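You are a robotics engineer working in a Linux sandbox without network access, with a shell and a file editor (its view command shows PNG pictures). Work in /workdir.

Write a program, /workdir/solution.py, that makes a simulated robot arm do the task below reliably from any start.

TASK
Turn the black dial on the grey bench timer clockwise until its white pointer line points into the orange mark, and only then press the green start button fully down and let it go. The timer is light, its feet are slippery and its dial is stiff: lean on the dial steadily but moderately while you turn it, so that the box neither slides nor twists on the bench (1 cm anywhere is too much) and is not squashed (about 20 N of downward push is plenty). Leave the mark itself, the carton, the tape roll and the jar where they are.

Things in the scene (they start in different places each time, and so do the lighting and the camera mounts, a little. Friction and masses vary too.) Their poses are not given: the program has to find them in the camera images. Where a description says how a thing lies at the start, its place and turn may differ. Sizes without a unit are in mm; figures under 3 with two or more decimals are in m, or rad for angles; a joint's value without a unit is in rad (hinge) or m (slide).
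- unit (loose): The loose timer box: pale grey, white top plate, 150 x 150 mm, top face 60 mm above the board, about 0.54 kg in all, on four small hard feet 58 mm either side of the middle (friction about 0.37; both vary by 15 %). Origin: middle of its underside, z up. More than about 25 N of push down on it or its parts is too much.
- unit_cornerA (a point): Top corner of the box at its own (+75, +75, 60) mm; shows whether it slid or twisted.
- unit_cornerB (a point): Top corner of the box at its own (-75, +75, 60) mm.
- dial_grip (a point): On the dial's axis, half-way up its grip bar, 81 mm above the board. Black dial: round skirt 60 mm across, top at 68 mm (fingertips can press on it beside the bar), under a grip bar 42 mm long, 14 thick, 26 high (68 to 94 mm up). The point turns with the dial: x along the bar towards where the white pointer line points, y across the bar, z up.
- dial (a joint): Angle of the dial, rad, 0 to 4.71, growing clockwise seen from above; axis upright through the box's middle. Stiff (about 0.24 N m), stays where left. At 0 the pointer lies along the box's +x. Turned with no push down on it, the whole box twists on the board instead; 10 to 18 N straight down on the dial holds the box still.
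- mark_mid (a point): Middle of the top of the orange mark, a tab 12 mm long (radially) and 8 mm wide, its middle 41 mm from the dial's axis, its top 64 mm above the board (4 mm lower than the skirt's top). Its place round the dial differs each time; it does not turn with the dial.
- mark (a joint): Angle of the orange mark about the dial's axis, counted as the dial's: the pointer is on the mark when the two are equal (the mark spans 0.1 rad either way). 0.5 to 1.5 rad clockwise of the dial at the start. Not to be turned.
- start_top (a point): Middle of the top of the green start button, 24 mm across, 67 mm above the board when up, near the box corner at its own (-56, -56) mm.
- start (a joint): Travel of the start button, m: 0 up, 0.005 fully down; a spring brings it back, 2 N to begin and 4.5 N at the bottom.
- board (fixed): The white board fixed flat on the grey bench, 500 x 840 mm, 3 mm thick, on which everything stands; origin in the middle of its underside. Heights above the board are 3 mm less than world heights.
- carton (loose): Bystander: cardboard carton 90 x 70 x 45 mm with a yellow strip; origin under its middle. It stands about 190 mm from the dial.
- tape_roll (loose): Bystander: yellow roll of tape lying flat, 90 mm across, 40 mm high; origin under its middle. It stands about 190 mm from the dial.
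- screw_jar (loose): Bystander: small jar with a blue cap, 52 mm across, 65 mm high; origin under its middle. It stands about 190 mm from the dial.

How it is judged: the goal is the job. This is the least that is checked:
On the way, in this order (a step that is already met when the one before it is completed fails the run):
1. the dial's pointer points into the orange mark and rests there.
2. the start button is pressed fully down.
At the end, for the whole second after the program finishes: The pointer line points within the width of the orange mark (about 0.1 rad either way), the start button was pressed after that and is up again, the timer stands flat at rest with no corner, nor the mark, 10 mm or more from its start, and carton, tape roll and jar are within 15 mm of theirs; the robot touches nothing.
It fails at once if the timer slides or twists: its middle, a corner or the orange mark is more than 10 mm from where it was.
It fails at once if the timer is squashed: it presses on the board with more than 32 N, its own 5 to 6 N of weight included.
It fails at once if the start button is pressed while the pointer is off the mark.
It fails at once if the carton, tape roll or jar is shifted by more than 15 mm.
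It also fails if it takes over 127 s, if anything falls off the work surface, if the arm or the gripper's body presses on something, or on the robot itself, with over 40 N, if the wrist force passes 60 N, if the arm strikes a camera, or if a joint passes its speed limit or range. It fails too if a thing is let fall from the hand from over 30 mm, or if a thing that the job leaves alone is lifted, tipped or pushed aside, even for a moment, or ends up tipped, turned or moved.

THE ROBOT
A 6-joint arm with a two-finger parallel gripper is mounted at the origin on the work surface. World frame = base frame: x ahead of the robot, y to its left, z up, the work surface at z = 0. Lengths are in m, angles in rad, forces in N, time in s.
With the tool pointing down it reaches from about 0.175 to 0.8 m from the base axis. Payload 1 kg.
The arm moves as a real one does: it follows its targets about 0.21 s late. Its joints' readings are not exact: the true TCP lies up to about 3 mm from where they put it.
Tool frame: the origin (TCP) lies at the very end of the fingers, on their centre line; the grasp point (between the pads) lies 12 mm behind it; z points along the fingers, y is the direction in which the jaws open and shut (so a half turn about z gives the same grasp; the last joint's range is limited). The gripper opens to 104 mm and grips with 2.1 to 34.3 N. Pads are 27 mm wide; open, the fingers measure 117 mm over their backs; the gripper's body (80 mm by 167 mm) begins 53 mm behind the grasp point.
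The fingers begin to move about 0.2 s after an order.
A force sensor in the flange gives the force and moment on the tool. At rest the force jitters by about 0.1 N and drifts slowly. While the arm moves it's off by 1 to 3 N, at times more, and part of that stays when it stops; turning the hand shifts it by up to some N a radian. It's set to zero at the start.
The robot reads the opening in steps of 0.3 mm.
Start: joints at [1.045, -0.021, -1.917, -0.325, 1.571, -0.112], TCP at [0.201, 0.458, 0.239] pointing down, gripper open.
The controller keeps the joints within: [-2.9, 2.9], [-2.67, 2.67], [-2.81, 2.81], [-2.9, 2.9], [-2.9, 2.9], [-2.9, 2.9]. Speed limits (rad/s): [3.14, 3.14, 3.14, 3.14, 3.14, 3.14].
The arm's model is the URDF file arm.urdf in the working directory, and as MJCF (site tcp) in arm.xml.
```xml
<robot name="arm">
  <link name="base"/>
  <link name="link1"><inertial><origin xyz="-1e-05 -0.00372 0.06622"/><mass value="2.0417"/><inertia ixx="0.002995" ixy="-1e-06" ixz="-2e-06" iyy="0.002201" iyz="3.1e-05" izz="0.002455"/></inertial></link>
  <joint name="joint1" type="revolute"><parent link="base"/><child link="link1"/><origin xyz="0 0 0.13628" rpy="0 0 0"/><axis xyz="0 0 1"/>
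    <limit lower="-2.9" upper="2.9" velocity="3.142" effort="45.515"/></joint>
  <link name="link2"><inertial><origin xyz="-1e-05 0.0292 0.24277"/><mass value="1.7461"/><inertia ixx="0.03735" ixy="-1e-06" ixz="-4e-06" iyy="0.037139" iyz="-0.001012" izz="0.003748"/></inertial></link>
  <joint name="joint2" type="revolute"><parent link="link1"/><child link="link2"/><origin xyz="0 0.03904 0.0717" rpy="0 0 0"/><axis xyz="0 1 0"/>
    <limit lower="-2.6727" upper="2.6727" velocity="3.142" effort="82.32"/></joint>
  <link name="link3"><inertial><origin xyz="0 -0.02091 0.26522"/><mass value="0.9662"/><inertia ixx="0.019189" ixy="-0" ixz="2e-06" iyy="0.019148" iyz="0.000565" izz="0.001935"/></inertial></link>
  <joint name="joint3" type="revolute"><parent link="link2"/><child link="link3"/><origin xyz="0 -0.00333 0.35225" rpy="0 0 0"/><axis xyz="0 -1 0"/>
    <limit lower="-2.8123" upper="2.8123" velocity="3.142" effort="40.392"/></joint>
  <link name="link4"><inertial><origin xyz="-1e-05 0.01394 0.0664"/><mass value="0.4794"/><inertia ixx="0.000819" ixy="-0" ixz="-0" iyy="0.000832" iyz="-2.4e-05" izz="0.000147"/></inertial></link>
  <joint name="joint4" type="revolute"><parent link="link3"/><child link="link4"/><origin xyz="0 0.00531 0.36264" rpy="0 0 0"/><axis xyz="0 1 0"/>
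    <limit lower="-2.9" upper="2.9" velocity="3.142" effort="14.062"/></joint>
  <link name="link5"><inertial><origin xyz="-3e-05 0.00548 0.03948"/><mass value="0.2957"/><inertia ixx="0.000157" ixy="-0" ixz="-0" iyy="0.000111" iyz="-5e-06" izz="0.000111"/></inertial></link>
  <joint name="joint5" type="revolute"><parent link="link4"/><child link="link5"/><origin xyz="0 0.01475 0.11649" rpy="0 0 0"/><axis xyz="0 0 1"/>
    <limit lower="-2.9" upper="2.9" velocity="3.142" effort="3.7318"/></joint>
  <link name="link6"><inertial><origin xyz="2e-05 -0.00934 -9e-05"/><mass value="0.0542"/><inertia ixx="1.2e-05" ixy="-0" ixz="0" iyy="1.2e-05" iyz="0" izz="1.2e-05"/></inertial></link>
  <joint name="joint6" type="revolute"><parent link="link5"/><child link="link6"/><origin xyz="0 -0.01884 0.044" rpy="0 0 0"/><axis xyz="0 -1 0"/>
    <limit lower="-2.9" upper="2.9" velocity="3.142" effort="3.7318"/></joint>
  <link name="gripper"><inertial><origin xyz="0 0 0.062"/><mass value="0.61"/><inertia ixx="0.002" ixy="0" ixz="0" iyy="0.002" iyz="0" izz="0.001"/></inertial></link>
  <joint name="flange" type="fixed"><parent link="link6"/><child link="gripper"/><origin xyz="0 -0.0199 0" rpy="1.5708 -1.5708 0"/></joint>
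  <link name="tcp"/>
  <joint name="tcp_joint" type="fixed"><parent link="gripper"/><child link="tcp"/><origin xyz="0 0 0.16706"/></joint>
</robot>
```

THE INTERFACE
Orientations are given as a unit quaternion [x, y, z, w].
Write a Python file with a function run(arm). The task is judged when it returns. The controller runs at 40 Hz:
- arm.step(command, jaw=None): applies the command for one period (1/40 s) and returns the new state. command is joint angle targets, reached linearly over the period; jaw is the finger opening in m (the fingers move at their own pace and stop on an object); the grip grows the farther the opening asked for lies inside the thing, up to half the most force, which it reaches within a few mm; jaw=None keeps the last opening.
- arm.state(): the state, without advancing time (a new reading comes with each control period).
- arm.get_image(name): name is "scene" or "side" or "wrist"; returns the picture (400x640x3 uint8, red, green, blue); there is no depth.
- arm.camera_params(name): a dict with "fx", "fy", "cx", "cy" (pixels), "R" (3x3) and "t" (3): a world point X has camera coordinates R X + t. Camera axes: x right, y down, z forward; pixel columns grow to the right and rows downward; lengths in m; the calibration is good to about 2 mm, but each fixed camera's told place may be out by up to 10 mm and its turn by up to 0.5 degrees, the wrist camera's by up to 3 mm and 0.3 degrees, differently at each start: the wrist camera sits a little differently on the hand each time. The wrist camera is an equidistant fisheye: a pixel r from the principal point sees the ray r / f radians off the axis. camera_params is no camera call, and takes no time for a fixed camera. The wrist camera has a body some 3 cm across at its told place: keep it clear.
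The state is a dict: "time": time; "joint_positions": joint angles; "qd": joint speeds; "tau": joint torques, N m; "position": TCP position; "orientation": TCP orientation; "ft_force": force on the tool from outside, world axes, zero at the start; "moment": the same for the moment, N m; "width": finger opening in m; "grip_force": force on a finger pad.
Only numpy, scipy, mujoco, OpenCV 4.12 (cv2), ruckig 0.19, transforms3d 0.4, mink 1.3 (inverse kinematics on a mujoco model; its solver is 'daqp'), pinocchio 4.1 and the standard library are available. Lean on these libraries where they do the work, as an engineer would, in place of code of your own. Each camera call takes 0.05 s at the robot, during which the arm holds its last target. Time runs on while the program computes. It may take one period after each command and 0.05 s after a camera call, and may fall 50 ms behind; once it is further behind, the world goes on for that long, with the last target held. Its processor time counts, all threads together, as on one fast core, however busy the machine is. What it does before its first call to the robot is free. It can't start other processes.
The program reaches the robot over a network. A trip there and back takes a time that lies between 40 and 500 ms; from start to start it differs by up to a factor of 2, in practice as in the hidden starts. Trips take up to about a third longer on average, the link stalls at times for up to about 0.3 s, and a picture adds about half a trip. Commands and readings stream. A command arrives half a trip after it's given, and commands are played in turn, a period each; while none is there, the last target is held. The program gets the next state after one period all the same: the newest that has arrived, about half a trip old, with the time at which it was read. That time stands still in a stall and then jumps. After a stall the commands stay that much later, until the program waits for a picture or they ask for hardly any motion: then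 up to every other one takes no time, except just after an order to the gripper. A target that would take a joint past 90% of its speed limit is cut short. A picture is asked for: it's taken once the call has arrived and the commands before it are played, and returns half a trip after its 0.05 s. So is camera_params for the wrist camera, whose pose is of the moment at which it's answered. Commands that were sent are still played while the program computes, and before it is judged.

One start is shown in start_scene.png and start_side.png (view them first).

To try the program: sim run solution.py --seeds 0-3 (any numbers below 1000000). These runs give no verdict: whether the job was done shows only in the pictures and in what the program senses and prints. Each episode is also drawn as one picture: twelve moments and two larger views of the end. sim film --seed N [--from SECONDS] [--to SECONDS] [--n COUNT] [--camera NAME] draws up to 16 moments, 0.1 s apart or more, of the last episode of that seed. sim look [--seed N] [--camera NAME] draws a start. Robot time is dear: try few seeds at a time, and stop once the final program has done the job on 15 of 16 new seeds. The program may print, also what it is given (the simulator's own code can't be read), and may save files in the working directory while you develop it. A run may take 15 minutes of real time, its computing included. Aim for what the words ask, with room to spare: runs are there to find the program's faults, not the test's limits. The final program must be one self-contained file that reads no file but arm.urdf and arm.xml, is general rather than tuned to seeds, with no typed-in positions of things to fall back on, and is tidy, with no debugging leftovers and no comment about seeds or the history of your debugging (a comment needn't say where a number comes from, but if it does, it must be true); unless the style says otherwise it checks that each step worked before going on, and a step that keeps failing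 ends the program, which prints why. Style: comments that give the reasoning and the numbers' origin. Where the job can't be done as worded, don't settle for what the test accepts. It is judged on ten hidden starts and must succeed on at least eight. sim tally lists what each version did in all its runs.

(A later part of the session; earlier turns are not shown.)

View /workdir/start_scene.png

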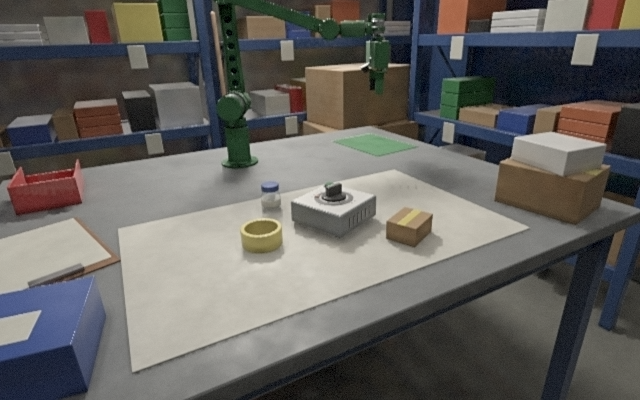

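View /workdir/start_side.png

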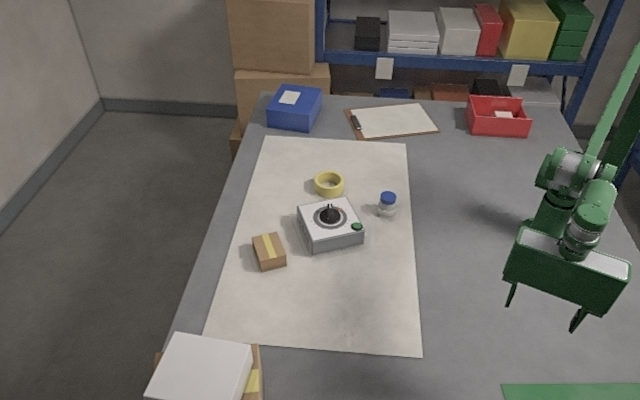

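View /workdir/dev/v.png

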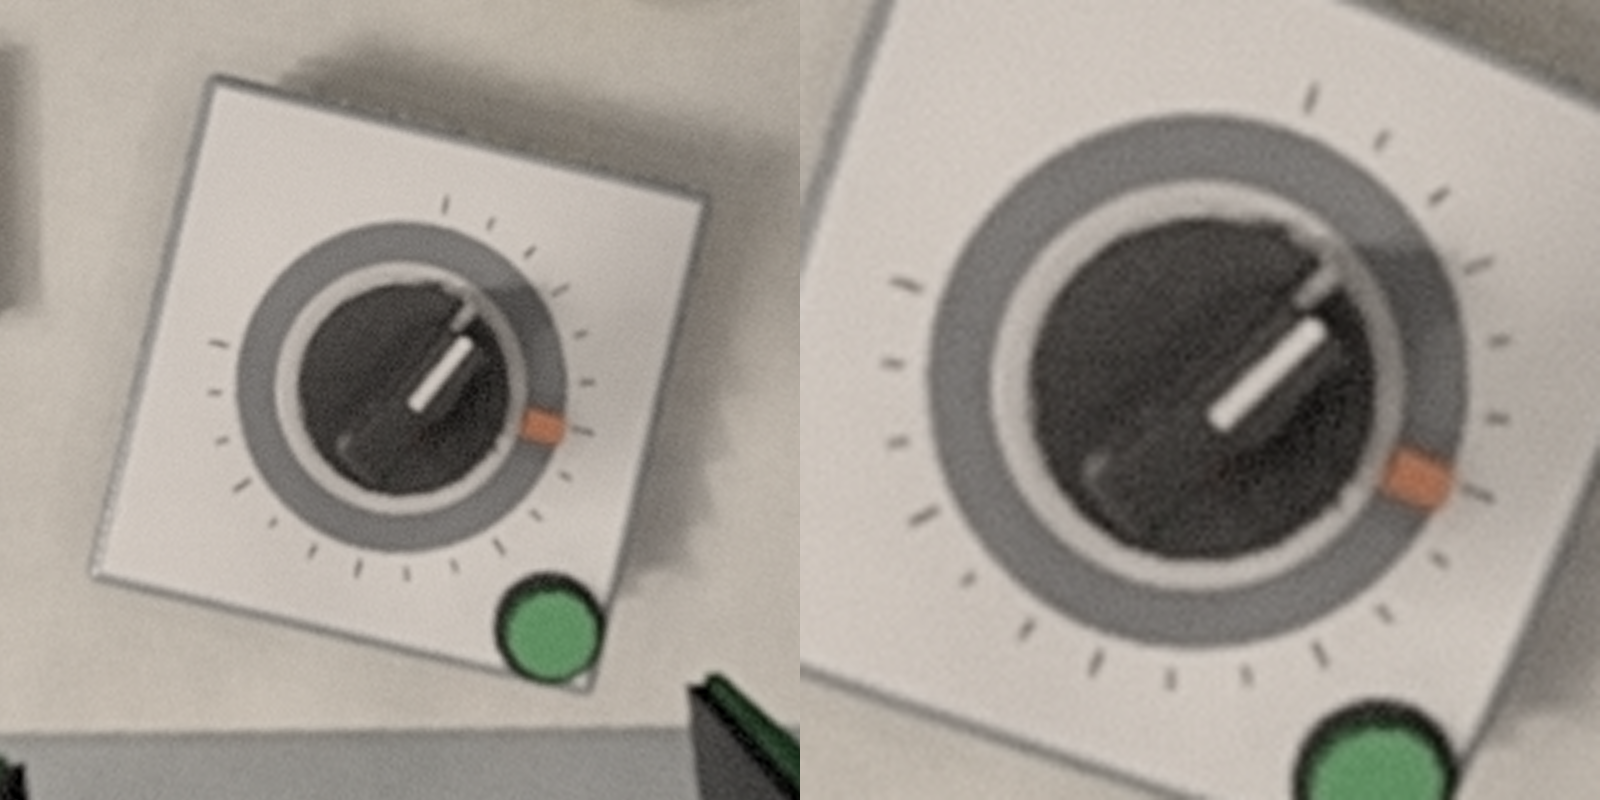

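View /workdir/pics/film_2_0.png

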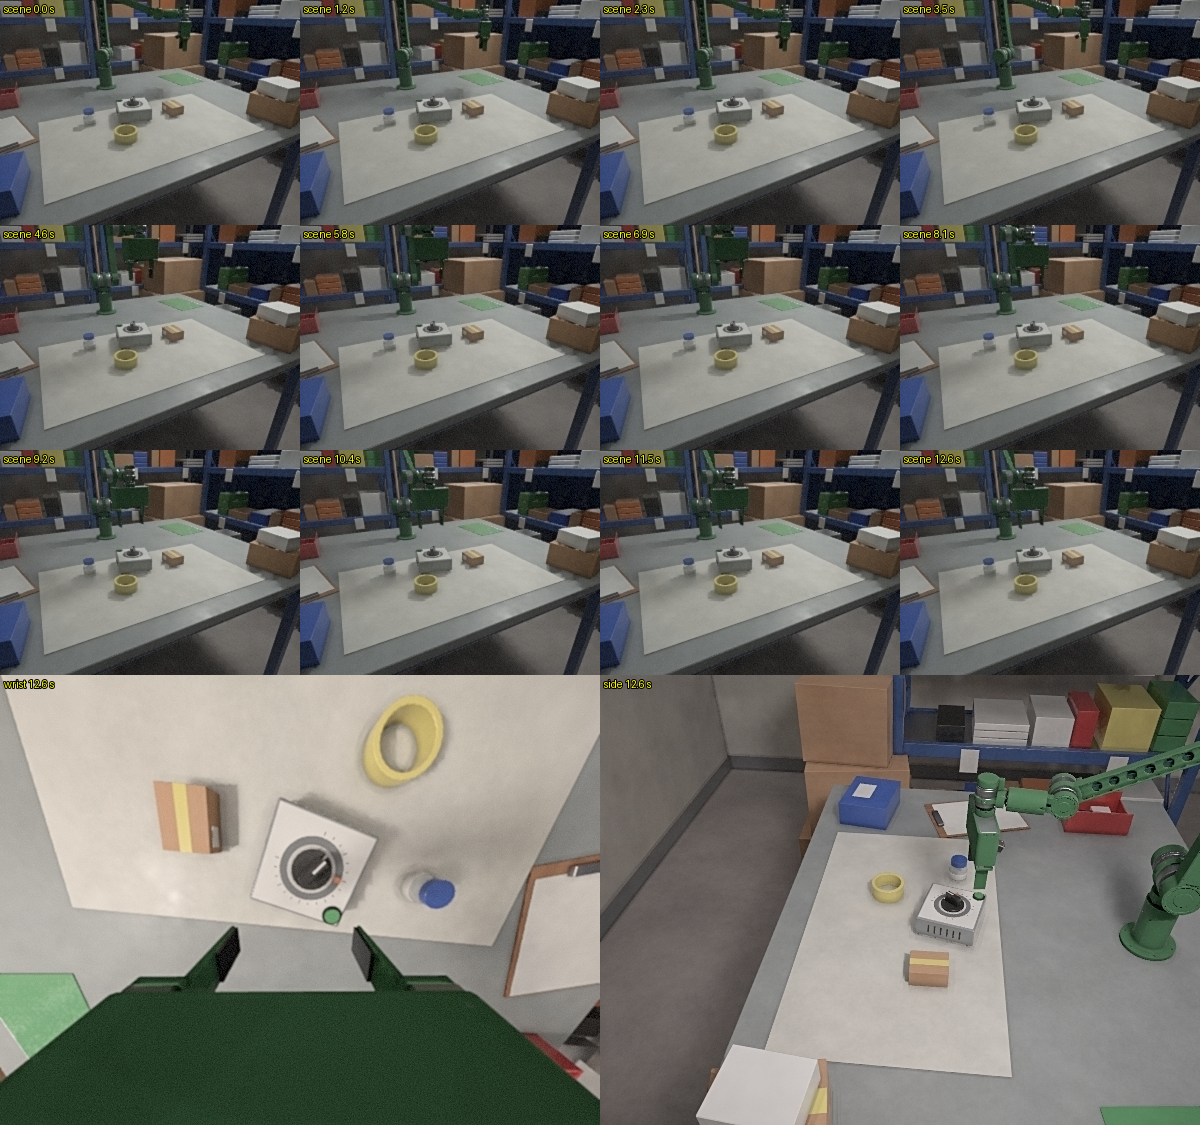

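```bash
cd /workdir; cat > dev/vision_part.py <<'EOF'
"""Set the bench timer's dial to the orange mark, then press its start button.

Plan: find the timer with the fixed cameras; read pointer, mark and button with the wrist
camera; line the hand's turning axis up with the dial's; stand the fingertips on the skirt
either side of the bar, grip, lean and turn; let go and look again; and press the button only
once the pointer has been seen on the mark.

Units are m, rad, N and s. A "bearing" or "yaw" counts anticlockwise from world x, so a
clockwise turn lowers it. Numbers marked (task) come from the task description.
"""
from collections import namedtuple

import cv2
import mujoco
import numpy as np
from scipy.optimize import least_squares
from scipy.spatial.transform import Rotation

DT = 1 / 40                      # controller period (task)

# The timer. Heights are world heights: above the board, plus the board's 3 mm (task).
PLATE_Z, MARK_Z, BUTTON_Z, SKIRT_Z, BAR_Z = 0.063, 0.067, 0.070, 0.071, 0.097
SKIRT_R, MARK_R, BUTTON_R = 0.030, 0.041, np.hypot(0.056, 0.056)   # from the dial's axis (task)
BAR_THICKNESS, BUTTON_TRAVEL = 0.014, 0.005                        # (task)
RING_R = 0.046                   # outer edge of the grey ring round the dial, measured in pictures


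class Failure(Exception):
    """A step did not work; the message says why."""


def wrap(angle):
    return (angle + np.pi) % (2 * np.pi) - np.pi


def unit(angle):
    return np.stack([np.cos(angle), np.sin(angle)], -1)


def bearing(vector):
    return np.arctan2(vector[1], vector[0])


def rotation2(angle):
    return np.column_stack([unit(angle), unit(angle + np.pi / 2)])


# ------------------------------------------------------------------------------------ vision

class Picture:
    """An image and its calibration. There is no depth, but every part of the timer lies at a
    known height, so all measuring is done on level planes resampled from the image."""

    def __init__(self, image, params, fisheye):
        self.image, self.params, self.fisheye = image.astype(np.float32), params, fisheye

    def sample(self, xy, z):
        """Colours at a 2-D array of world points xy at height z (black outside the image)."""
        c = self.params
        ray = np.dstack([xy, np.full(xy.shape[:2], z)]) @ np.asarray(c["R"]).T + c["t"]
        if self.fisheye:
            off_axis = np.maximum(np.hypot(ray[..., 0], ray[..., 1]), 1e-9)
            scale = np.arctan2(off_axis, ray[..., 2]) / off_axis
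        else:
            scale = 1 / np.maximum(ray[..., 2], 1e-3)
        u = (c["cx"] + c["fx"] * scale * ray[..., 0]).astype(np.float32)
        v = (c["cy"] + c["fy"] * scale * ray[..., 1]).astype(np.float32)
        return cv2.remap(self.image, u, v, cv2.INTER_LINEAR)

    def plan_view(self, centre, z, half, pitch):
        """A square of the plane at height z: its colours, and each cell's world xy."""
        xy = square_grid(half, pitch) + centre
        return self.sample(xy, z), xy


def square_grid(half, pitch):
    n = round(half / pitch)
    line = np.arange(-n, n + 1) * pitch
    return np.stack(np.meshgrid(line, line, indexing="ij"), -1)


# Colour measures are ratios, so that they hold in any light; the 20 grey levels added below
# keep the noise of black surfaces from passing for colour.
def greenness(rgb):
    return (rgb[..., 1] - np.maximum(rgb[..., 0], rgb[..., 2])) / (rgb[..., 1] + 20)


def orangeness(rgb):
    return (rgb[..., 0] - (rgb[..., 1] + rgb[..., 2]) / 2) / (rgb[..., 0] + 20)


def timer_candidates(picture, centre, half, count):
    """The likeliest (score, xy) for the dial within a square, best first: a dark disc on a
    light plate, with something green at the button's distance."""
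    pitch = 0.003                # about one pixel of a fixed camera on the bench
    rgb, xy = picture.plan_view(centre, SKIRT_Z, half, pitch)
    radius = np.linalg.norm(square_grid(0.057, pitch), axis=-1)   # stays within the top plate
    template = np.interp(radius, [SKIRT_R - pitch, SKIRT_R + pitch, RING_R - pitch, RING_R + pitch],
                         [0, 0.6, 0.6, 1]).astype(np.float32)
    grey = rgb.mean(-1)
    score = np.pad(cv2.matchTemplate(grey, template, cv2.TM_CCOEFF_NORMED), len(template) // 2)
    radius = np.linalg.norm(square_grid(0.09, pitch), axis=-1)
    green = cv2.blur(greenness(rgb), (5, 5))
    green_spot = cv2.morphologyEx(green, cv2.MORPH_TOPHAT, np.ones((15, 15), np.uint8))
    green_near = cv2.dilate(green_spot, (abs(radius - BUTTON_R) < 2 * pitch).astype(np.uint8))
    score += 2 * np.minimum(green_near, 0.1)
    reach = np.linalg.norm(xy, axis=-1)
    in_view = cv2.erode((grey > 0).astype(np.uint8), np.ones((15, 15), np.uint8)) > 0
    score[~in_view | (reach < 0.175) | (reach > 0.82)] = -1       # the arm's reach (task)
    found = []
    for _ in range(count):
        best = np.unravel_index(score.argmax(), score.shape)
        found.append((float(score[best]), xy[best]))
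        score[np.linalg.norm(xy - xy[best], axis=-1) < 0.08] = -1
    return found


def fit_ring(picture, centre):
    """The dial's axis, from the outer edge of the grey ring. The ring is flat, so unlike the
    tall dial it shows the same outline from every side."""
    rays = unit(np.linspace(0, 2 * np.pi, 120, endpoint=False))
    for window in (0.008, 0.003):
        radii = RING_R + np.arange(-window, window, 0.0001)
        grey = picture.sample(centre + rays[:, None] * radii[:, None], PLATE_Z).mean(-1)
        slope = np.gradient(cv2.GaussianBlur(grey, (31, 1), 5), axis=1)
        edge = centre + rays * radii[slope.argmax(1), None]
        fit = least_squares(lambda c: np.linalg.norm(edge - c[:2], axis=1) - c[2],
                            [*centre, RING_R], loss="soft_l1", f_scale=0.0002, gtol=1e-12)
        centre, radius = fit.x[:2], fit.x[2]
    if np.mean(abs(fit.fun) < 0.0006) < 0.6 or abs(radius - RING_R) > 0.0025:
        raise Failure("the ring round the dial was not recognised")
    return centre


def find_patch(value, xy, allowed, area, name):
    """World xy of the cells of the patch that stands out most in `value` within `allowed`.
    It is cut half-way between background and peak, and must have roughly the given area."""
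    level = (np.median(value[allowed]) + value[allowed].max()) / 2
    count, labels = cv2.connectedComponents(((value > level) & allowed).astype(np.uint8))
    if count > 1:
        cells = xy[labels == 1 + np.bincount(labels.ravel())[1:].argmax()]
        if 0.5 < len(cells) * (xy[1, 0, 0] - xy[0, 0, 0]) ** 2 / area < 1.8:
            return cells
    raise Failure(f"the {name} was not recognised")


def find_pointer(picture, centre):
    """Bearing of the white line, which runs from the axis to one end of the bar's top."""
    rgb, xy = picture.plan_view(centre, BAR_Z, 0.025, 0.0002)
    on_dial = np.linalg.norm(xy - centre, axis=-1) < 0.0215
    cells = find_patch(cv2.GaussianBlur(rgb.mean(-1), (0, 0), 2), xy, on_dial,
                       0.020 * 0.003, "pointer line")
    middle = cells.mean(0)
    along = np.linalg.svd(cells - middle, full_matrices=False)[2][0]
    return bearing(along * np.sign(along @ (middle - centre)))


def find_coloured(picture, centre, measure, z, distance, band, area, name):
    """Bearing from the dial's axis of a coloured part that lies at a known distance from it."""
    rgb, xy = picture.plan_view(centre, z, distance + band, distance / 160)
    allowed = abs(np.linalg.norm(xy - centre, axis=-1) - distance) < band
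    cells = find_patch(measure(cv2.GaussianBlur(rgb, (0, 0), 2)), xy, allowed, area, name)
    return bearing(cells.mean(0) - centre)


def find_axis(picture, guess):
    return fit_ring(picture, timer_candidates(picture, guess, 0.12, 1)[0][1])


Reading = namedtuple("Reading", "centre pointer mark button")   # an xy and three bearings


def read_timer(picture, guess):
    centre = find_axis(picture, guess)
    mark = find_coloured(picture, centre, orangeness, MARK_Z, MARK_R, 0.010,
                         0.012 * 0.008, "orange mark")
    button = find_coloured(picture, centre, greenness, BUTTON_Z, BUTTON_R, 0.017,
                           np.pi * 0.012 ** 2, "start button")
    return Reading(centre, find_pointer(picture, centre), mark, button)
EOF
cat > dev/t1.py <<'EOF'
import sys,pickle,glob,time; sys.path.insert(0,'dev')
from vision_part import *
for f in sorted(glob.glob('dev/p1*')):
    o=pickle.load(open(f,'rb'))
    for n,im,c,s in o[:2]:
        t=time.time(); r=timer_candidates(Picture(im,c,False),np.array([.4,0]),.6,3); print(n,[(round(a,2),b.round(3)) for a,b in r],time.time()-t)
    for n,im,c,s in o[3:]:
        try: t=time.time();print(read_timer(Picture(im,c,True),r[0][1]),time.time()-t)
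        except Failure as e: print(e)
EOF
python dev/t1.py
```

```text
scene [(0.84, array([0.643, 0.132])), (0.77, array([-0.002,  0.279])), (0.76, array([-0.086,  0.297]))] 0.05023932456970215
side [(1.09, array([0.619, 0.153])), (0.86, array([0.466, 0.303])), (0.8, array([-0.119, -0.18 ]))] 0.03306436538696289
the ring round the dial was not recognised
the ring round the dial was not recognised
scene [(1.03, array([ 0.481, -0.012])), (0.79, array([ 0.007, -0.543])), (0.76, array([0.649, 0.099]))] 0.035111427307128906
side [(1.11, array([ 0.496, -0.003])), (0.81, array([ 0.484, -0.18 ])), (0.81, array([0.568, 0.249]))] 0.03162240982055664
Reading(centre=array([ 0.49740563, -0.01511425]), pointer=np.float64(-0.6754596610530389), mark=np.float64(-1.8296016842000298), button=np.float64(-2.590804739617729)) 0.04104018211364746
Reading(centre=array([ 0.49733647, -0.01610071]), pointer=np.float64(-0.6805842587248195), mark=np.float64(-1.8292866984239777), button=np.float64(-2.592408663943907)) 0.03908658027648926
```

```bash
cd /workdir; cat > dev/motion_part.py <<'EOF'


# ------------------------------------------------------------------------------------ motion

def pointing_down(yaw):
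    """Orientation of the tool pointing straight down, its x axis at the bearing `yaw`."""
    return Rotation.from_euler("xz", [np.pi, yaw]).as_matrix()


class Hand:
    """The arm, seen as a hand that points down and has a target position and yaw."""

    def __init__(self, arm):
        self.model = mujoco.MjModel.from_xml_path("arm.xml")
        self.data = mujoco.MjData(self.model)
        self.arm, self.state = arm, arm.state()
        self.joints = np.array(self.state["joint_positions"])
        self.position = np.array(self.state["position"])
        self.yaw = bearing(Rotation.from_quat(self.state["orientation"]).as_matrix()[:, 0])
        self.jaw = None

    def solve(self, position, yaw):
        """Newton steps from the last targets, which keeps the arm in its elbow-up posture."""
        model, data, jacobian = self.model, self.data, np.zeros((6, 6))
        tcp, goal = data.site("tcp"), pointing_down(yaw)
        data.qpos[:] = self.joints
        for _ in range(20):
            mujoco.mj_kinematics(model, data)
            mujoco.mj_comPos(model, data)
            twist = Rotation.from_matrix(goal @ tcp.xmat.reshape(3, 3).T).as_rotvec()
            error = np.r_[position - tcp.xpos, twist]
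            if abs(error).max() < 1e-6 and (abs(data.qpos) < model.jnt_range[:, 1] - 0.05).all():
                return data.qpos.copy()
            mujoco.mj_jacSite(model, data, jacobian[:3], jacobian[3:], tcp.id)
            data.qpos += np.linalg.solve(jacobian, error)
        raise Failure(f"the hand cannot reach {np.round(position, 3)}")

    def step(self, position=None, yaw=None):
        """One control period; what is not given is held."""
        position = self.position if position is None else np.array(position)
        yaw = self.yaw if yaw is None else yaw
        self.joints = self.solve(position, yaw)
        self.position, self.yaw = position, yaw
        self.state = self.arm.step(self.joints, self.jaw)

    def hold(self, seconds):
        """Stay put; returns the mean force read meanwhile."""
        forces = []
        for _ in range(round(seconds / DT)):
            self.step()
            forces.append(self.state["ft_force"])
        return np.mean(forces, axis=0)

    def settle(self):
        for _ in range(round(3 / DT)):
            self.step()
            if (abs(self.state["joint_positions"] - self.joints).max() < 0.002
                    and abs(self.state["qd"]).max() < 0.01):
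                return
        raise Failure("the arm did not arrive at its target")

    def move(self, position, yaw=None, speed=0.2):
        start, start_yaw = self.position, self.yaw
        shift, turn = position - start, 0 if yaw is None else yaw - start_yaw
        for share in smooth_ramp(0.5 + max(np.linalg.norm(shift) / speed, abs(turn) / 1.2)):
            self.step(start + share * shift, start_yaw + share * turn)
        self.settle()

    def look(self, camera="wrist"):
        return Picture(self.arm.get_image(camera), self.arm.camera_params(camera), camera == "wrist")


def smooth_ramp(seconds):
    """Minimum-jerk rise from 0 to 1, one value per control period."""
    u = np.linspace(0, 1, round(seconds / DT) + 1)[1:]
    return u ** 3 * (10 - 15 * u + 6 * u ** 2)
EOF
cat > dev/probe_part.py <<'EOF'

def run(arm):
    h=Hand(arm)
    g=timer_candidates(h.look('side'),np.array([.4,0]),.6,1)[0][1]
    yaw=bearing(g)
    h.move(np.r_[g-.07*unit(yaw),.15],yaw)
    r=read_timer(h.look(),g); print(r)
    turn=wrap(r.pointer-r.mark); mid=r.pointer-turn/2
    y0=h.joints[0]+wrap(2*(mid-h.joints[0]))/2+turn/2
    A=[];b=[];q1=h.joints[0]
    for y in (q1-1.2,q1,q1+1.2,y0):
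        h.move(np.r_[r.centre,.115],y); p=h.look(); c=find_axis(p,r.centre); print(y,c,find_pointer(p,c),h.hold(.2))
        A.append(np.c_[np.eye(2),rotation2(y)]);b.append(c)
    A=np.vstack(A);b=np.hstack(b);x=np.linalg.lstsq(A,b,rcond=None)[0];print(x,(A@x-b)*1000)
    c=x[:2]; h.jaw=.026; h.hold(1)
    h.move(np.r_[c,.11]);h.move(np.r_[c,.078],speed=.04); h.look(); f0=h.hold(.5)
    print('descend',h.state['time'])
    while h.state['ft_force'][2]-f0[2]<3 and h.position[2]>.063: h.step(h.position-[0,0,.0008*DT])
    print(h.position,h.state['position']); h.hold(1.2); print(h.hold(.3)-f0)
    h.jaw=.004; h.hold(1.5); print('grip',h.hold(.3)-f0,h.state['width'],h.state['grip_force'])
    def lean(y=None):
        h.step(h.position+[0,0,(h.state['ft_force'][2]-f0[2]-14)*3e-5*DT],y)
    for i in range(240): lean()
    print(h.position,h.state['ft_force']-f0); h.look()
    if h.state['ft_force'][2]-f0[2]>10:
        for s in smooth_ramp(6): lean(y0-s*turn)
    for i in range(40): lean()
    h.look()
    h.jaw=.03; h.hold(1.5)
    h.move(np.r_[c,.12],speed=.04); h.jaw=.1
    h.move(np.r_[g-.07*unit(yaw),.15],yaw)
    r=read_timer(h.look(),g); print(r)
    if abs(wrap(r.pointer-r.mark))<.07:
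        h.jaw=0; bt=c+BUTTON_R*unit(r.button)
        h.move(np.r_[bt,.11]); h.move(np.r_[bt,.077],speed=.04); h.look(); f0=h.hold(.5)
        while h.state['ft_force'][2]-f0[2]<7 and h.position[2]>.058: h.step(h.position-[0,0,.001*DT])
        h.hold(1); h.look(); h.move(np.r_[bt,.12],speed=.04)
EOF
cat > dev/rec_part.py <<'EOF'


_run = run
def run(arm):
    import pickle, time
    log = dict(steps=[], pics=[])
    class P:
        def state(s): return arm.state()
        def step(s, q, jaw=None):
            st = arm.step(q, jaw); log['steps'].append((np.array(q), jaw, st)); return st
        def get_image(s, n):
            im = arm.get_image(n); log['pics'].append([n, im, None, len(log['steps'])]); return im
        def camera_params(s, n):
            c = arm.camera_params(n)
            if log['pics'] and log['pics'][-1][2] is None: log['pics'][-1][2] = c
            return c
    try: _run(P())
    finally: 
        name='dev/log_%d.pkl' % (time.time() * 1000 % 1e9); print(name); pickle.dump(log, open(name, 'wb'))
EOF
cat dev/{vision,motion,probe,rec}_part.py > probe2.py; sim run probe2.py --seeds 0-1; python -c "import matplotlib"
```

```text
seed 0: ran (83.1 s, 0.05 s of it while the program computed)
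  peaks (forces smoothed over 0.04 s; joint_speed as a share of its limit): {'wrist_N': 14.42, 'joint_speed': 0.52}
  printed:
    Reading(centre=array([ 0.49749754, -0.01621089]), pointer=np.float64(-0.6775498231110852), mark=np.float64(-1.834802437231001), button=np.float64(-2.5923668287594155))
    -1.3373375311429694 [ 0.49718283 -0.01421931] -0.1976134743644103 [  2.53110426 -18.0107423    0.04280827]
    -0.13733753114296945 [ 0.49624259 -0.01642928] -0.6803501104039735 [ 7.23553754 -8.52268883 -0.47360131]
    1.0626624688570305 [ 0.49781348 -0.01810028] -0.6842526867142079 [ 0.46714409 -0.07507319 -0.29628161]
    -0.6775498231110852 [ 0.49643629 -0.01511351] -0.6842690456024492 [  6.84037372 -13.83820823  -0.15400149]
    [ 0.4983049  -0.01603154 -0.00202223 -0.00059552] [ 0.07487375  0.01736284 -0.02240495  0.0846793   0.02778535  0.01225996
     -0.08025415 -0.11430209]
    descend 25.8417
    [ 0.4983049  -0.01603154  0.07158   ] [ 0.49847868 -0.01603122  0.07235833]
    [-3.72378267  0.02503064  6.12447553]
    grip [-2.63774159  0.43951192  6.31778169] 0.013923000000000001 22.23761480648136
    [ 0.4983049  -0.01603154  0.07050536] [-6.21229446  1.03437722 10.21721614]
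    Reading(centre=array([ 0.4989895 , -0.01586687]), pointer=np.float64(-1.822467893345768), mark=np.float64(-1.833651169220653), button=np.float64(-2.5954290317182713))
    dev/log_188312751.pkl
seed 1: ran (51.76 s, 0.07 s of it while the program computed)
  peaks (forces smoothed over 0.04 s; joint_speed as a share of its limit): {'wrist_N': 11.62, 'joint_speed': 0.47}
  printed:
    Reading(centre=array([0.62023408, 0.1508728 ]), pointer=np.float64(0.9528829558879622), mark=np.float64(-0.0547949419109497), button=np.float64(-1.1026006775985813))
    -1.056093347865573 [0.62237634 0.15110935] -2.4279778888137336 [-10.85008417   5.06856436   0.28464453]
    0.14390665213442705 [0.61941888 0.15065987] 1.3286065572031238 [-5.78670251 -0.68040813  0.13675178]
    1.343906652134427 [0.61876342 0.14771841] 0.9603701875800611 [ 0.92793211  1.37405128 -0.37092691]
    0.9528829558879621 [0.6185813 0.1487047] 1.868276261485529 [-1.42915914 -0.25065714  0.29401537]
    [ 0.62123688  0.14870856 -0.00152775  0.00217879] [ 0.00497442  0.00158871 -0.00641024 -0.01413202  0.00684502 -0.00831987
     -0.0054092   0.02086318]
    descend 23.3917
    [0.62123688 0.14870856 0.07164   ] [0.62152064 0.14880607 0.07268774]
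    [-3.73709172 -0.82787329  5.61186943]
    grip [-1.30711447 -0.83257525  5.75648846] 0.013923000000000001 18.684085435006637
    [0.62123688 0.14870856 0.07040933] [-5.44134082 -1.45438039  9.30146813]
    Reading(centre=array([0.62001242, 0.15145624]), pointer=np.float64(0.9507601486835772), mark=np.float64(-0.05514337294951372), button=np.float64(-1.1035173331784858))
    dev/log_188290469.pkl
seed 0 drawn, picture: /workdir/pics/film_4_0.png
seed 1 drawn, picture: /workdir/pics/film_4_1.png
2 run
Traceback (most recent call last):
  File "<string>", line 1, in <module>
    import matplotlib
ModuleNotFoundError: No module named 'matplotlib'
```

```bash
cd /workdir; cat > dev/show.py <<'EOF'
import sys,pickle,cv2,numpy as np,mujoco
m=mujoco.MjModel.from_xml_path('arm.xml'); d=mujoco.MjData(m)
from scipy.spatial.transform import Rotation as Rot
np.set_printoptions(suppress=True,linewidth=200)
L=pickle.load(open(sys.argv[1],'rb')); a,b,k=map(float,sys.argv[2:5])
for q,j,s in L['steps'][::int(k)]:
    if a<=s['time']<=b:
        d.qpos[:]=q; mujoco.mj_kinematics(m,d); M=d.site_xmat[0]; R=Rot.from_quat(s['orientation']).as_matrix()
        print('%.2f'%s['time'],(d.site_xpos[0]*1e3).round(2),((s['position']-d.site_xpos[0])*1e3).round(2),'%.3f %.3f'%(np.arctan2(M[3],M[0]),np.arctan2(R[1,0],R[0,0])),s['ft_force'].round(1),s['moment'].round(2),'%.1f %.0f'%(s['width']*1e3,s['grip_force']))
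EOF
cat > dev/pics.py <<'EOF'
import sys,pickle,cv2,numpy as np
ims=[p[1][40:360,160:480] for f in sys.argv[1:] for p in pickle.load(open(f,'rb'))['pics'] if p[0]=='wrist']
while len(ims)%5: ims.append(ims[0]*0)
cv2.imwrite('dev/v.png',np.vstack([np.hstack(ims[i:i+5]) for i in range(0,len(ims),5)])[...,::-1])
EOF
python dev/show.py dev/log_188312751.pkl 25 83 20; python dev/pics.py dev/log_188312751.pkl dev/log_188290469.pkl
```

View /workdir/dev/v.png

```text
25.62 [498.3  -16.03  78.  ] [0.01 0.   0.02] -0.678 -0.678 [  7.1 -14.1   0.2] [-0.5  -0.25 -0.14] 25.9 0
26.12 [498.3  -16.03  77.76] [0.01 0.01 0.25] -0.678 -0.678 [  7.1 -13.9   0.1] [-0.49 -0.24 -0.15] 25.9 0
26.64 [498.3  -16.03  77.36] [-0.04  0.02  0.43] -0.678 -0.678 [  7.1 -14.2  -0. ] [-0.5  -0.23 -0.14] 25.9 0
27.13 [498.3  -16.03  76.96] [-0.02 -0.03  0.45] -0.678 -0.678 [  7.  -14.3   0. ] [-0.51 -0.25 -0.15] 25.9 0
27.62 [498.3  -16.03  76.56] [-0.01 -0.    0.5 ] -0.678 -0.678 [  7.1 -14.1   0.2] [-0.5  -0.24 -0.15] 25.9 0
28.14 [498.3  -16.03  76.16] [0.   0.01 0.46] -0.678 -0.678 [  6.8 -13.7   0. ] [-0.48 -0.24 -0.14] 25.9 0
28.42 [498.3  -16.03  75.76] [0.01 0.   0.65] -0.678 -0.678 [  6.5 -13.6   0.5] [-0.5  -0.24 -0.14] 25.9 0
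29.10 [498.3  -16.03  75.36] [ 0.01 -0.03  0.61] -0.678 -0.678 [  6.7 -13.8   0.3] [-0.5  -0.25 -0.15] 25.9 0
29.64 [498.3  -16.03  74.96] [0.   0.01 0.46] -0.678 -0.678 [  7.1 -13.7  -0.1] [-0.5  -0.25 -0.15] 25.9 0
30.14 [498.3  -16.03  74.56] [-0.01  0.    0.46] -0.678 -0.678 [  7.  -13.6   0.2] [-0.49 -0.25 -0.14] 25.9 0
30.61 [498.3  -16.03  74.16] [-0.   -0.01  0.55] -0.678 -0.678 [  7.2 -13.8   0.3] [-0.49 -0.25 -0.14] 25.9 0
31.10 [498.3  -16.03  73.76] [-0.01  0.01  0.49] -0.678 -0.677 [  7.  -13.7   0.9] [-0.48 -0.26 -0.14] 25.9 0
31.63 [498.3  -16.03  73.36] [-0.   -0.01  0.48] -0.678 -0.678 [  7.2 -13.9   0.4] [-0.49 -0.25 -0.14] 25.9 0
32.13 [498.3  -16.03  72.96] [-0.   -0.    0.48] -0.678 -0.678 [  7.2 -13.8   0.6] [-0.49 -0.26 -0.15] 25.9 0
32.63 [498.3  -16.03  72.56] [-0.    0.01  0.47] -0.678 -0.678 [  7.3 -14.2   0.4] [-0.5  -0.26 -0.15] 25.9 0
33.12 [498.3  -16.03  72.16] [-0.02 -0.01  0.46] -0.678 -0.678 [  6.6 -13.6   0.8] [-0.5  -0.24 -0.14] 25.9 0
33.64 [498.3  -16.03  71.76] [ 0.16 -0.02  0.68] -0.678 -0.675 [  6.3 -13.6   1.6] [-0.47 -0.12 -0.14] 25.9 1
34.12 [498.3  -16.03  71.58] [0.33 0.   0.74] -0.678 -0.677 [  4.2 -13.9   4.9] [-0.43  0.2  -0.11] 25.9 2
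34.63 [498.3  -16.03  71.58] [0.42 0.01 0.67] -0.678 -0.677 [  3.2 -13.9   6.3] [-0.41  0.37 -0.09] 25.9 3
35.13 [498.3  -16.03  71.58] [0.43 0.03 0.69] -0.678 -0.677 [  3.5 -13.7   6.1] [-0.41  0.36 -0.09] 25.9 3
35.62 [498.3  -16.03  71.58] [0.44 0.01 0.69] -0.678 -0.677 [  3.6 -14.    6.6] [-0.42  0.38 -0.09] 25.9 3
36.12 [498.3  -16.03  71.58] [ 0.58 -0.14  0.65] -0.678 -0.681 [  5.5 -14.4   5.4] [-0.5   0.03 -0.14] 13.9 22
36.62 [498.3  -16.03  71.58] [ 0.6  -0.15  0.65] -0.678 -0.681 [  4.3 -13.4   6.5] [-0.42  0.14 -0.14] 13.9 22
37.14 [498.3  -16.03  71.58] [ 0.57 -0.13  0.63] -0.678 -0.681 [  4.4 -13.5   6.6] [-0.41  0.15 -0.15] 13.9 22
37.63 [498.3  -16.03  71.47] [ 0.6  -0.15  0.76] -0.678 -0.681 [  4.8 -13.7   6.5] [-0.42  0.13 -0.16] 13.9 22
38.12 [498.3  -16.03  71.36] [ 0.61 -0.14  0.88] -0.678 -0.681 [  4.2 -13.6   6.2] [-0.42  0.13 -0.15] 13.9 22
38.64 [498.3  -16.03  71.24] [ 0.61 -0.14  1.  ] -0.678 -0.681 [  4.2 -13.5   6.3] [-0.42  0.19 -0.15] 13.9 22
39.14 [498.3  -16.03  71.13] [ 0.61 -0.14  1.09] -0.678 -0.681 [  3.5 -13.2   7.3] [-0.39  0.33 -0.14] 13.9 22
39.63 [498.3  -16.03  71.02] [ 0.61 -0.13  1.18] -0.678 -0.681 [  2.6 -13.3   7.9] [-0.36  0.47 -0.15] 13.9 22
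40.14 [498.3  -16.03  70.94] [ 0.63 -0.13  1.27] -0.678 -0.681 [  2.  -13.3   8.7] [-0.34  0.64 -0.14] 13.9 22
40.64 [498.3  -16.03  70.86] [ 0.72 -0.13  1.37] -0.678 -0.681 [  2.2 -13.    8.4] [-0.35  0.6  -0.16] 13.9 22
41.12 [498.3  -16.03  70.78] [ 0.71 -0.14  1.4 ] -0.678 -0.681 [  1.4 -12.8   9.4] [-0.35  0.71 -0.14] 13.9 22
41.62 [498.3  -16.03  70.71] [ 0.8  -0.14  1.48] -0.678 -0.681 [  1.6 -12.9   9.1] [-0.35  0.67 -0.15] 13.9 22
42.12 [498.3  -16.03  70.64] [ 0.8  -0.14  1.54] -0.678 -0.681 [  1.1 -12.9   9.5] [-0.33  0.78 -0.16] 13.9 22
42.63 [498.3  -16.03  70.57] [ 0.91 -0.15  1.63] -0.678 -0.681 [  1.3 -13.1   9.7] [-0.34  0.72 -0.14] 13.9 22
43.13 [498.3  -16.03  70.51] [ 0.9  -0.16  1.68] -0.678 -0.681 [  0.9 -13.1  10.4] [-0.33  0.81 -0.15] 13.9 22
44.67 [498.3  -16.03  70.45] [ 0.98 -0.15  1.74] -0.683 -0.681 [  1.2 -13.1   9.9] [-0.34  0.76 -0.14] 13.9 22
45.15 [498.3  -16.03  70.39] [ 0.99 -0.15  1.79] -0.716 -0.681 [  0.6 -13.1  10.2] [-0.34  0.85 -0.15] 13.9 22
45.67 [498.3  -16.03  70.33] [ 1.09 -0.14  1.84] -0.792 -0.703 [  1.1 -14.1   9.7] [-0.45  0.7   0.1 ] 13.9 22
46.17 [498.3  -16.03  70.27] [ 1.11 -0.14  1.92] -0.913 -0.767 [  0.7 -14.9  10.6] [-0.47  0.82  0.08] 13.9 22
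46.67 [498.3  -16.03  70.21] [ 1.21 -0.1   1.96] -1.070 -0.880 [  1.  -15.6   9.7] [-0.52  0.68  0.08] 13.9 22
47.14 [498.3  -16.03  70.15] [ 1.22 -0.13  2.04] -1.247 -1.018 [ -0.2 -16.3  10.9] [-0.52  0.79  0.07] 13.9 22
47.67 [498.3  -16.03  70.1 ] [ 1.2  -0.12  2.07] -1.425 -1.202 [ -2.4 -18.1  11.4] [-0.58  1.01  0.06] 13.9 22
48.16 [498.3  -16.03  70.05] [ 1.2  -0.12  2.11] -1.585 -1.375 [ -4.6 -19.2  11.6] [-0.59  1.18  0.04] 13.9 22
48.67 [498.3  -16.03  70.02] [ 1.32 -0.1   2.16] -1.710 -1.546 [ -4.4 -19.2  11.2] [-0.6   1.06  0.07] 13.9 22
49.16 [498.3  -16.03  69.97] [ 1.32 -0.08  2.21] -1.791 -1.676 [ -7.  -19.3  11.5] [-0.61  1.19  0.05] 13.9 22
49.67 [498.3  -16.03  69.94] [ 1.32 -0.11  2.24] -1.828 -1.771 [ -7.1 -19.6  11.4] [-0.61  1.27  0.05] 13.9 22
50.16 [498.3  -16.03  69.91] [ 1.32 -0.1   2.27] -1.835 -1.817 [ -8.1 -19.6  12. ] [-0.61  1.35  0.05] 13.9 22
50.67 [498.3  -16.03  69.88] [ 1.32 -0.1   2.29] -1.835 -1.830 [ -8.7 -19.3  12.1] [-0.6   1.42  0.06] 13.9 22
51.17 [498.3  -16.03  69.85] [ 1.31 -0.09  2.31] -1.835 -1.831 [ -8.8 -19.7  12.2] [-0.59  1.46  0.05] 13.9 22
52.69 [498.3  -16.03  69.85] [ 1.33 -0.1   2.32] -1.835 -1.831 [ -8.9 -19.6  12.3] [-0.6   1.51  0.05] 13.9 22
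53.21 [498.3  -16.03  69.85] [ 2.39 -0.78  2.47] -1.835 -1.840 [  0.8 -20.1   5.9] [-0.8  -0.37 -0.17] 30.0 3
53.71 [498.3  -16.03  69.85] [ 2.38 -0.76  2.44] -1.835 -1.840 [  0.3 -19.9   5.6] [-0.8  -0.37 -0.17] 30.0 3
54.20 [498.3  -16.03  76.24] [ 2.39 -0.77 -3.92] -1.835 -1.840 [  0.7 -20.    5.7] [-0.8  -0.37 -0.18] 30.0 3
54.70 [498.3  -16.03 100.25] [ -0.33  -0.16 -27.77] -1.835 -1.838 [ -1.8 -19.5   0.8] [-0.7  -0.   -0.17] 30.0 0
55.21 [498.3  -16.03 118.48] [ -0.41  -0.08 -24.14] -1.835 -1.835 [ -2.  -19.2  -0.7] [-0.67  0.09 -0.16] 30.0 0
55.71 [498.3  -16.03 120.  ] [ 0.01  0.   -4.39] -1.835 -1.835 [ -2.6 -20.2  -0.5] [-0.7   0.1  -0.17] 30.0 0
56.22 [498.04 -15.98 120.11] [ 0.23 -0.03 -0.22] -1.828 -1.835 [ -2.7 -19.4  -1. ] [-0.69  0.09 -0.17] 30.0 0
56.67 [484.43 -13.45 125.76] [13.85 -2.58 -5.68] -1.484 -1.833 [ -2.5 -19.4  -0.9] [-0.68  0.1  -0.18] 31.1 0
57.19 [453.06  -7.61 138.77] [ 36.92  -6.84 -13.66] -0.690 -1.595 [ -0.  -18.9  -0.3] [-0.67 -0.01 -0.18] 99.9 0
57.69 [429.41  -3.21 148.58] [ 32.13  -5.92 -11.47] -0.092 -0.877 [  5.3 -15.6  -0.4] [-0.55 -0.22 -0.16] 99.9 0
58.21 [426.    -2.58 150.  ] [ 8.05 -1.21 -1.41] -0.006 -0.177 [ 8.  -9.5  0.3] [-0.33 -0.3  -0.11] 99.9 0
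58.72 [426.    -2.58 150.  ] [0.56 1.71 0.41] -0.006 -0.005 [ 7.7 -7.1 -0.6] [-0.26 -0.28 -0.09] 99.9 0
60.23 [427.57 -21.03 136.48] [-1.55 18.43 13.53] -0.006 -0.006 [ 7.8 -6.7 -0.4] [-0.26 -0.28 -0.08] 99.9 0
60.73 [430.63 -57.17 110.  ] [-3.48 43.91 32.71] -0.006 -0.006 [ 8.3 -6.7 -0. ] [-0.25 -0.28 -0.08] 36.0 0
61.23 [430.63 -57.17 110.  ] [-0.57  1.82  2.39] -0.006 -0.009 [ 7.8 -7.2 -0.1] [-0.26 -0.29 -0.09] 0.5 0
61.71 [430.63 -57.17 108.36] [0.07 0.27 1.71] -0.006 -0.006 [ 7.2 -6.9 -0.1] [-0.25 -0.26 -0.08] 0.5 0
62.24 [430.63 -57.17  89.46] [ 0.06  0.01 19.59] -0.006 -0.006 [ 7.1 -6.7  0. ] [-0.25 -0.25 -0.09] 0.5 0
62.73 [430.63 -57.17  77.05] [-0.   -0.   17.37] -0.006 -0.006 [ 8.  -7.8 -0.5] [-0.28 -0.28 -0.09] 0.5 0
63.23 [430.63 -57.17  77.  ] [-0.04  0.02  1.37] -0.006 -0.006 [ 7.6 -7.4  0.3] [-0.25 -0.27 -0.09] 0.5 0
64.77 [430.63 -57.17  77.  ] [-0.02 -0.03 -0.02] -0.006 -0.006 [ 7.5 -7.2  0.7] [-0.27 -0.28 -0.09] 0.5 0
65.28 [430.63 -57.17  76.7 ] [-0.   -0.01  0.29] -0.006 -0.006 [ 7.8 -7.7  0.2] [-0.27 -0.28 -0.09] 0.5 0
65.78 [430.63 -57.17  76.2 ] [-0.03 -0.03  0.56] -0.006 -0.006 [ 7.6 -7.3  0.8] [-0.28 -0.27 -0.08] 0.5 0
66.24 [430.63 -57.17  75.7 ] [-0.01 -0.03  0.65] -0.006 -0.006 [ 7.6 -7.6  0.6] [-0.28 -0.28 -0.08] 0.5 0
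66.73 [430.63 -57.17  75.2 ] [ 0.   -0.03  0.63] -0.006 -0.006 [ 8.  -8.   0.5] [-0.28 -0.28 -0.1 ] 0.5 0
67.28 [430.63 -57.17  74.7 ] [-0.01 -0.01  0.58] -0.006 -0.006 [ 7.8 -7.5  0.4] [-0.27 -0.28 -0.1 ] 0.5 0
67.77 [430.63 -57.17  74.2 ] [ 0.   -0.02  0.61] -0.006 -0.006 [ 7.9 -7.6  0.5] [-0.27 -0.28 -0.09] 0.5 0
68.26 [430.63 -57.17  73.7 ] [-0.02 -0.01  0.59] -0.006 -0.006 [ 7.8 -7.7  0.6] [-0.27 -0.28 -0.08] 0.5 0
68.74 [430.63 -57.17  73.2 ] [ 0.   -0.01  0.61] -0.006 -0.006 [ 8.1 -7.5  0.6] [-0.27 -0.27 -0.08] 0.5 0
69.28 [430.63 -57.17  72.7 ] [ 0.01 -0.01  0.58] -0.006 -0.006 [ 7.6 -7.4  0.4] [-0.26 -0.27 -0.09] 0.5 0
69.78 [430.63 -57.17  72.2 ] [-0.01 -0.02  0.58] -0.006 -0.006 [ 7.6 -7.2  0.2] [-0.27 -0.27 -0.08] 0.5 0
70.27 [430.63 -57.17  71.7 ] [0.01 0.01 0.6 ] -0.006 -0.006 [ 7.9 -7.6  0.1] [-0.26 -0.27 -0.1 ] 0.5 0
70.76 [430.63 -57.17  71.2 ] [ 0.02 -0.    0.61] -0.006 -0.006 [ 7.8 -7.   0.5] [-0.25 -0.27 -0.1 ] 0.5 0
71.27 [430.63 -57.17  70.7 ] [0.01 0.02 0.6 ] -0.006 -0.006 [ 7.8 -7.4  0.2] [-0.26 -0.27 -0.08] 0.5 0
71.78 [430.63 -57.17  70.2 ] [ 0.15 -0.01  0.85] -0.006 -0.005 [ 6.9 -7.6  2.2] [-0.28 -0.09 -0.1 ] 0.5 1
72.25 [430.63 -57.17  69.7 ] [ 0.15 -0.02  0.75] -0.006 -0.006 [ 7.1 -7.4  2.7] [-0.23 -0.15 -0.08] 0.5 1
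72.75 [430.63 -57.17  69.2 ] [ 0.14 -0.02  0.74] -0.006 -0.006 [ 7.4 -7.8  2.8] [-0.25 -0.2  -0.09] 0.5 1
73.27 [430.63 -57.17  68.7 ] [ 0.12 -0.03  0.69] -0.006 -0.006 [ 7.5 -7.4  3.1] [-0.25 -0.22 -0.07] 0.5 1
73.78 [430.63 -57.17  68.2 ] [ 0.14 -0.04  0.71] -0.006 -0.006 [ 7.8 -7.5  3.6] [-0.26 -0.26 -0.08] 0.5 2
74.27 [430.63 -57.17  67.7 ] [ 0.14 -0.03  0.68] -0.006 -0.007 [ 7.1 -7.7  3.7] [-0.28 -0.27 -0.09] 0.5 2
74.78 [430.63 -57.17  67.2 ] [ 0.13 -0.04  0.72] -0.006 -0.006 [ 7.6 -7.4  4.4] [-0.26 -0.3  -0.08] 0.5 2
75.27 [430.63 -57.17  66.7 ] [ 0.13 -0.03  0.71] -0.006 -0.006 [ 7.6 -7.2  4. ] [-0.25 -0.33 -0.08] 0.5 2
75.77 [430.63 -57.17  66.2 ] [ 0.11 -0.03  0.69] -0.006 -0.006 [ 7.6 -7.3  4.6] [-0.25 -0.38 -0.08] 0.5 2
76.28 [430.63 -57.17  65.7 ] [ 0.11 -0.03  0.69] -0.006 -0.006 [ 8.  -7.1  4.5] [-0.26 -0.4  -0.08] 0.5 2
76.76 [430.63 -57.17  65.2 ] [ 0.15 -0.04  0.87] -0.006 -0.006 [ 6.3 -7.2  6.7] [-0.22 -0.1  -0.08] 0.5 3
77.28 [430.63 -57.17  65.1 ] [ 0.2  -0.05  0.89] -0.006 -0.004 [ 3.5 -6.5 10.4] [-0.14  0.39 -0.09] 0.5 5
77.77 [430.63 -57.17  65.1 ] [ 0.21 -0.05  0.86] -0.006 -0.004 [ 2.8 -6.6 11.4] [-0.13  0.56 -0.08] 0.5 6
79.26 [430.63 -57.17  68.87] [ 0.23 -0.06 -2.9 ] -0.006 -0.004 [ 2.7 -6.8 11.4] [-0.13  0.57 -0.09] 0.5 6
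79.76 [430.63 -57.17  90.49] [ -0.22  -0.01 -24.21] -0.006 -0.010 [10.2 -7.3  4.6] [-0.19 -0.75 -0.09] 0.5 2
80.26 [430.63 -57.17 114.12] [ -2.05   0.34 -35.91] -0.006 -0.007 [ 7.2 -7.5 -0.2] [-0.27 -0.27 -0.08] 0.5 0
80.75 [430.63 -57.17 120.  ] [ -0.08  -0.01 -14.76] -0.006 -0.006 [ 7.6 -7.  -0.7] [-0.26 -0.27 -0.08] 0.5 0
81.24 [430.63 -57.17 120.  ] [-0.02  0.02 -1.11] -0.006 -0.006 [ 7.9 -7.3 -0.4] [-0.28 -0.25 -0.1 ] 0.5 0
```

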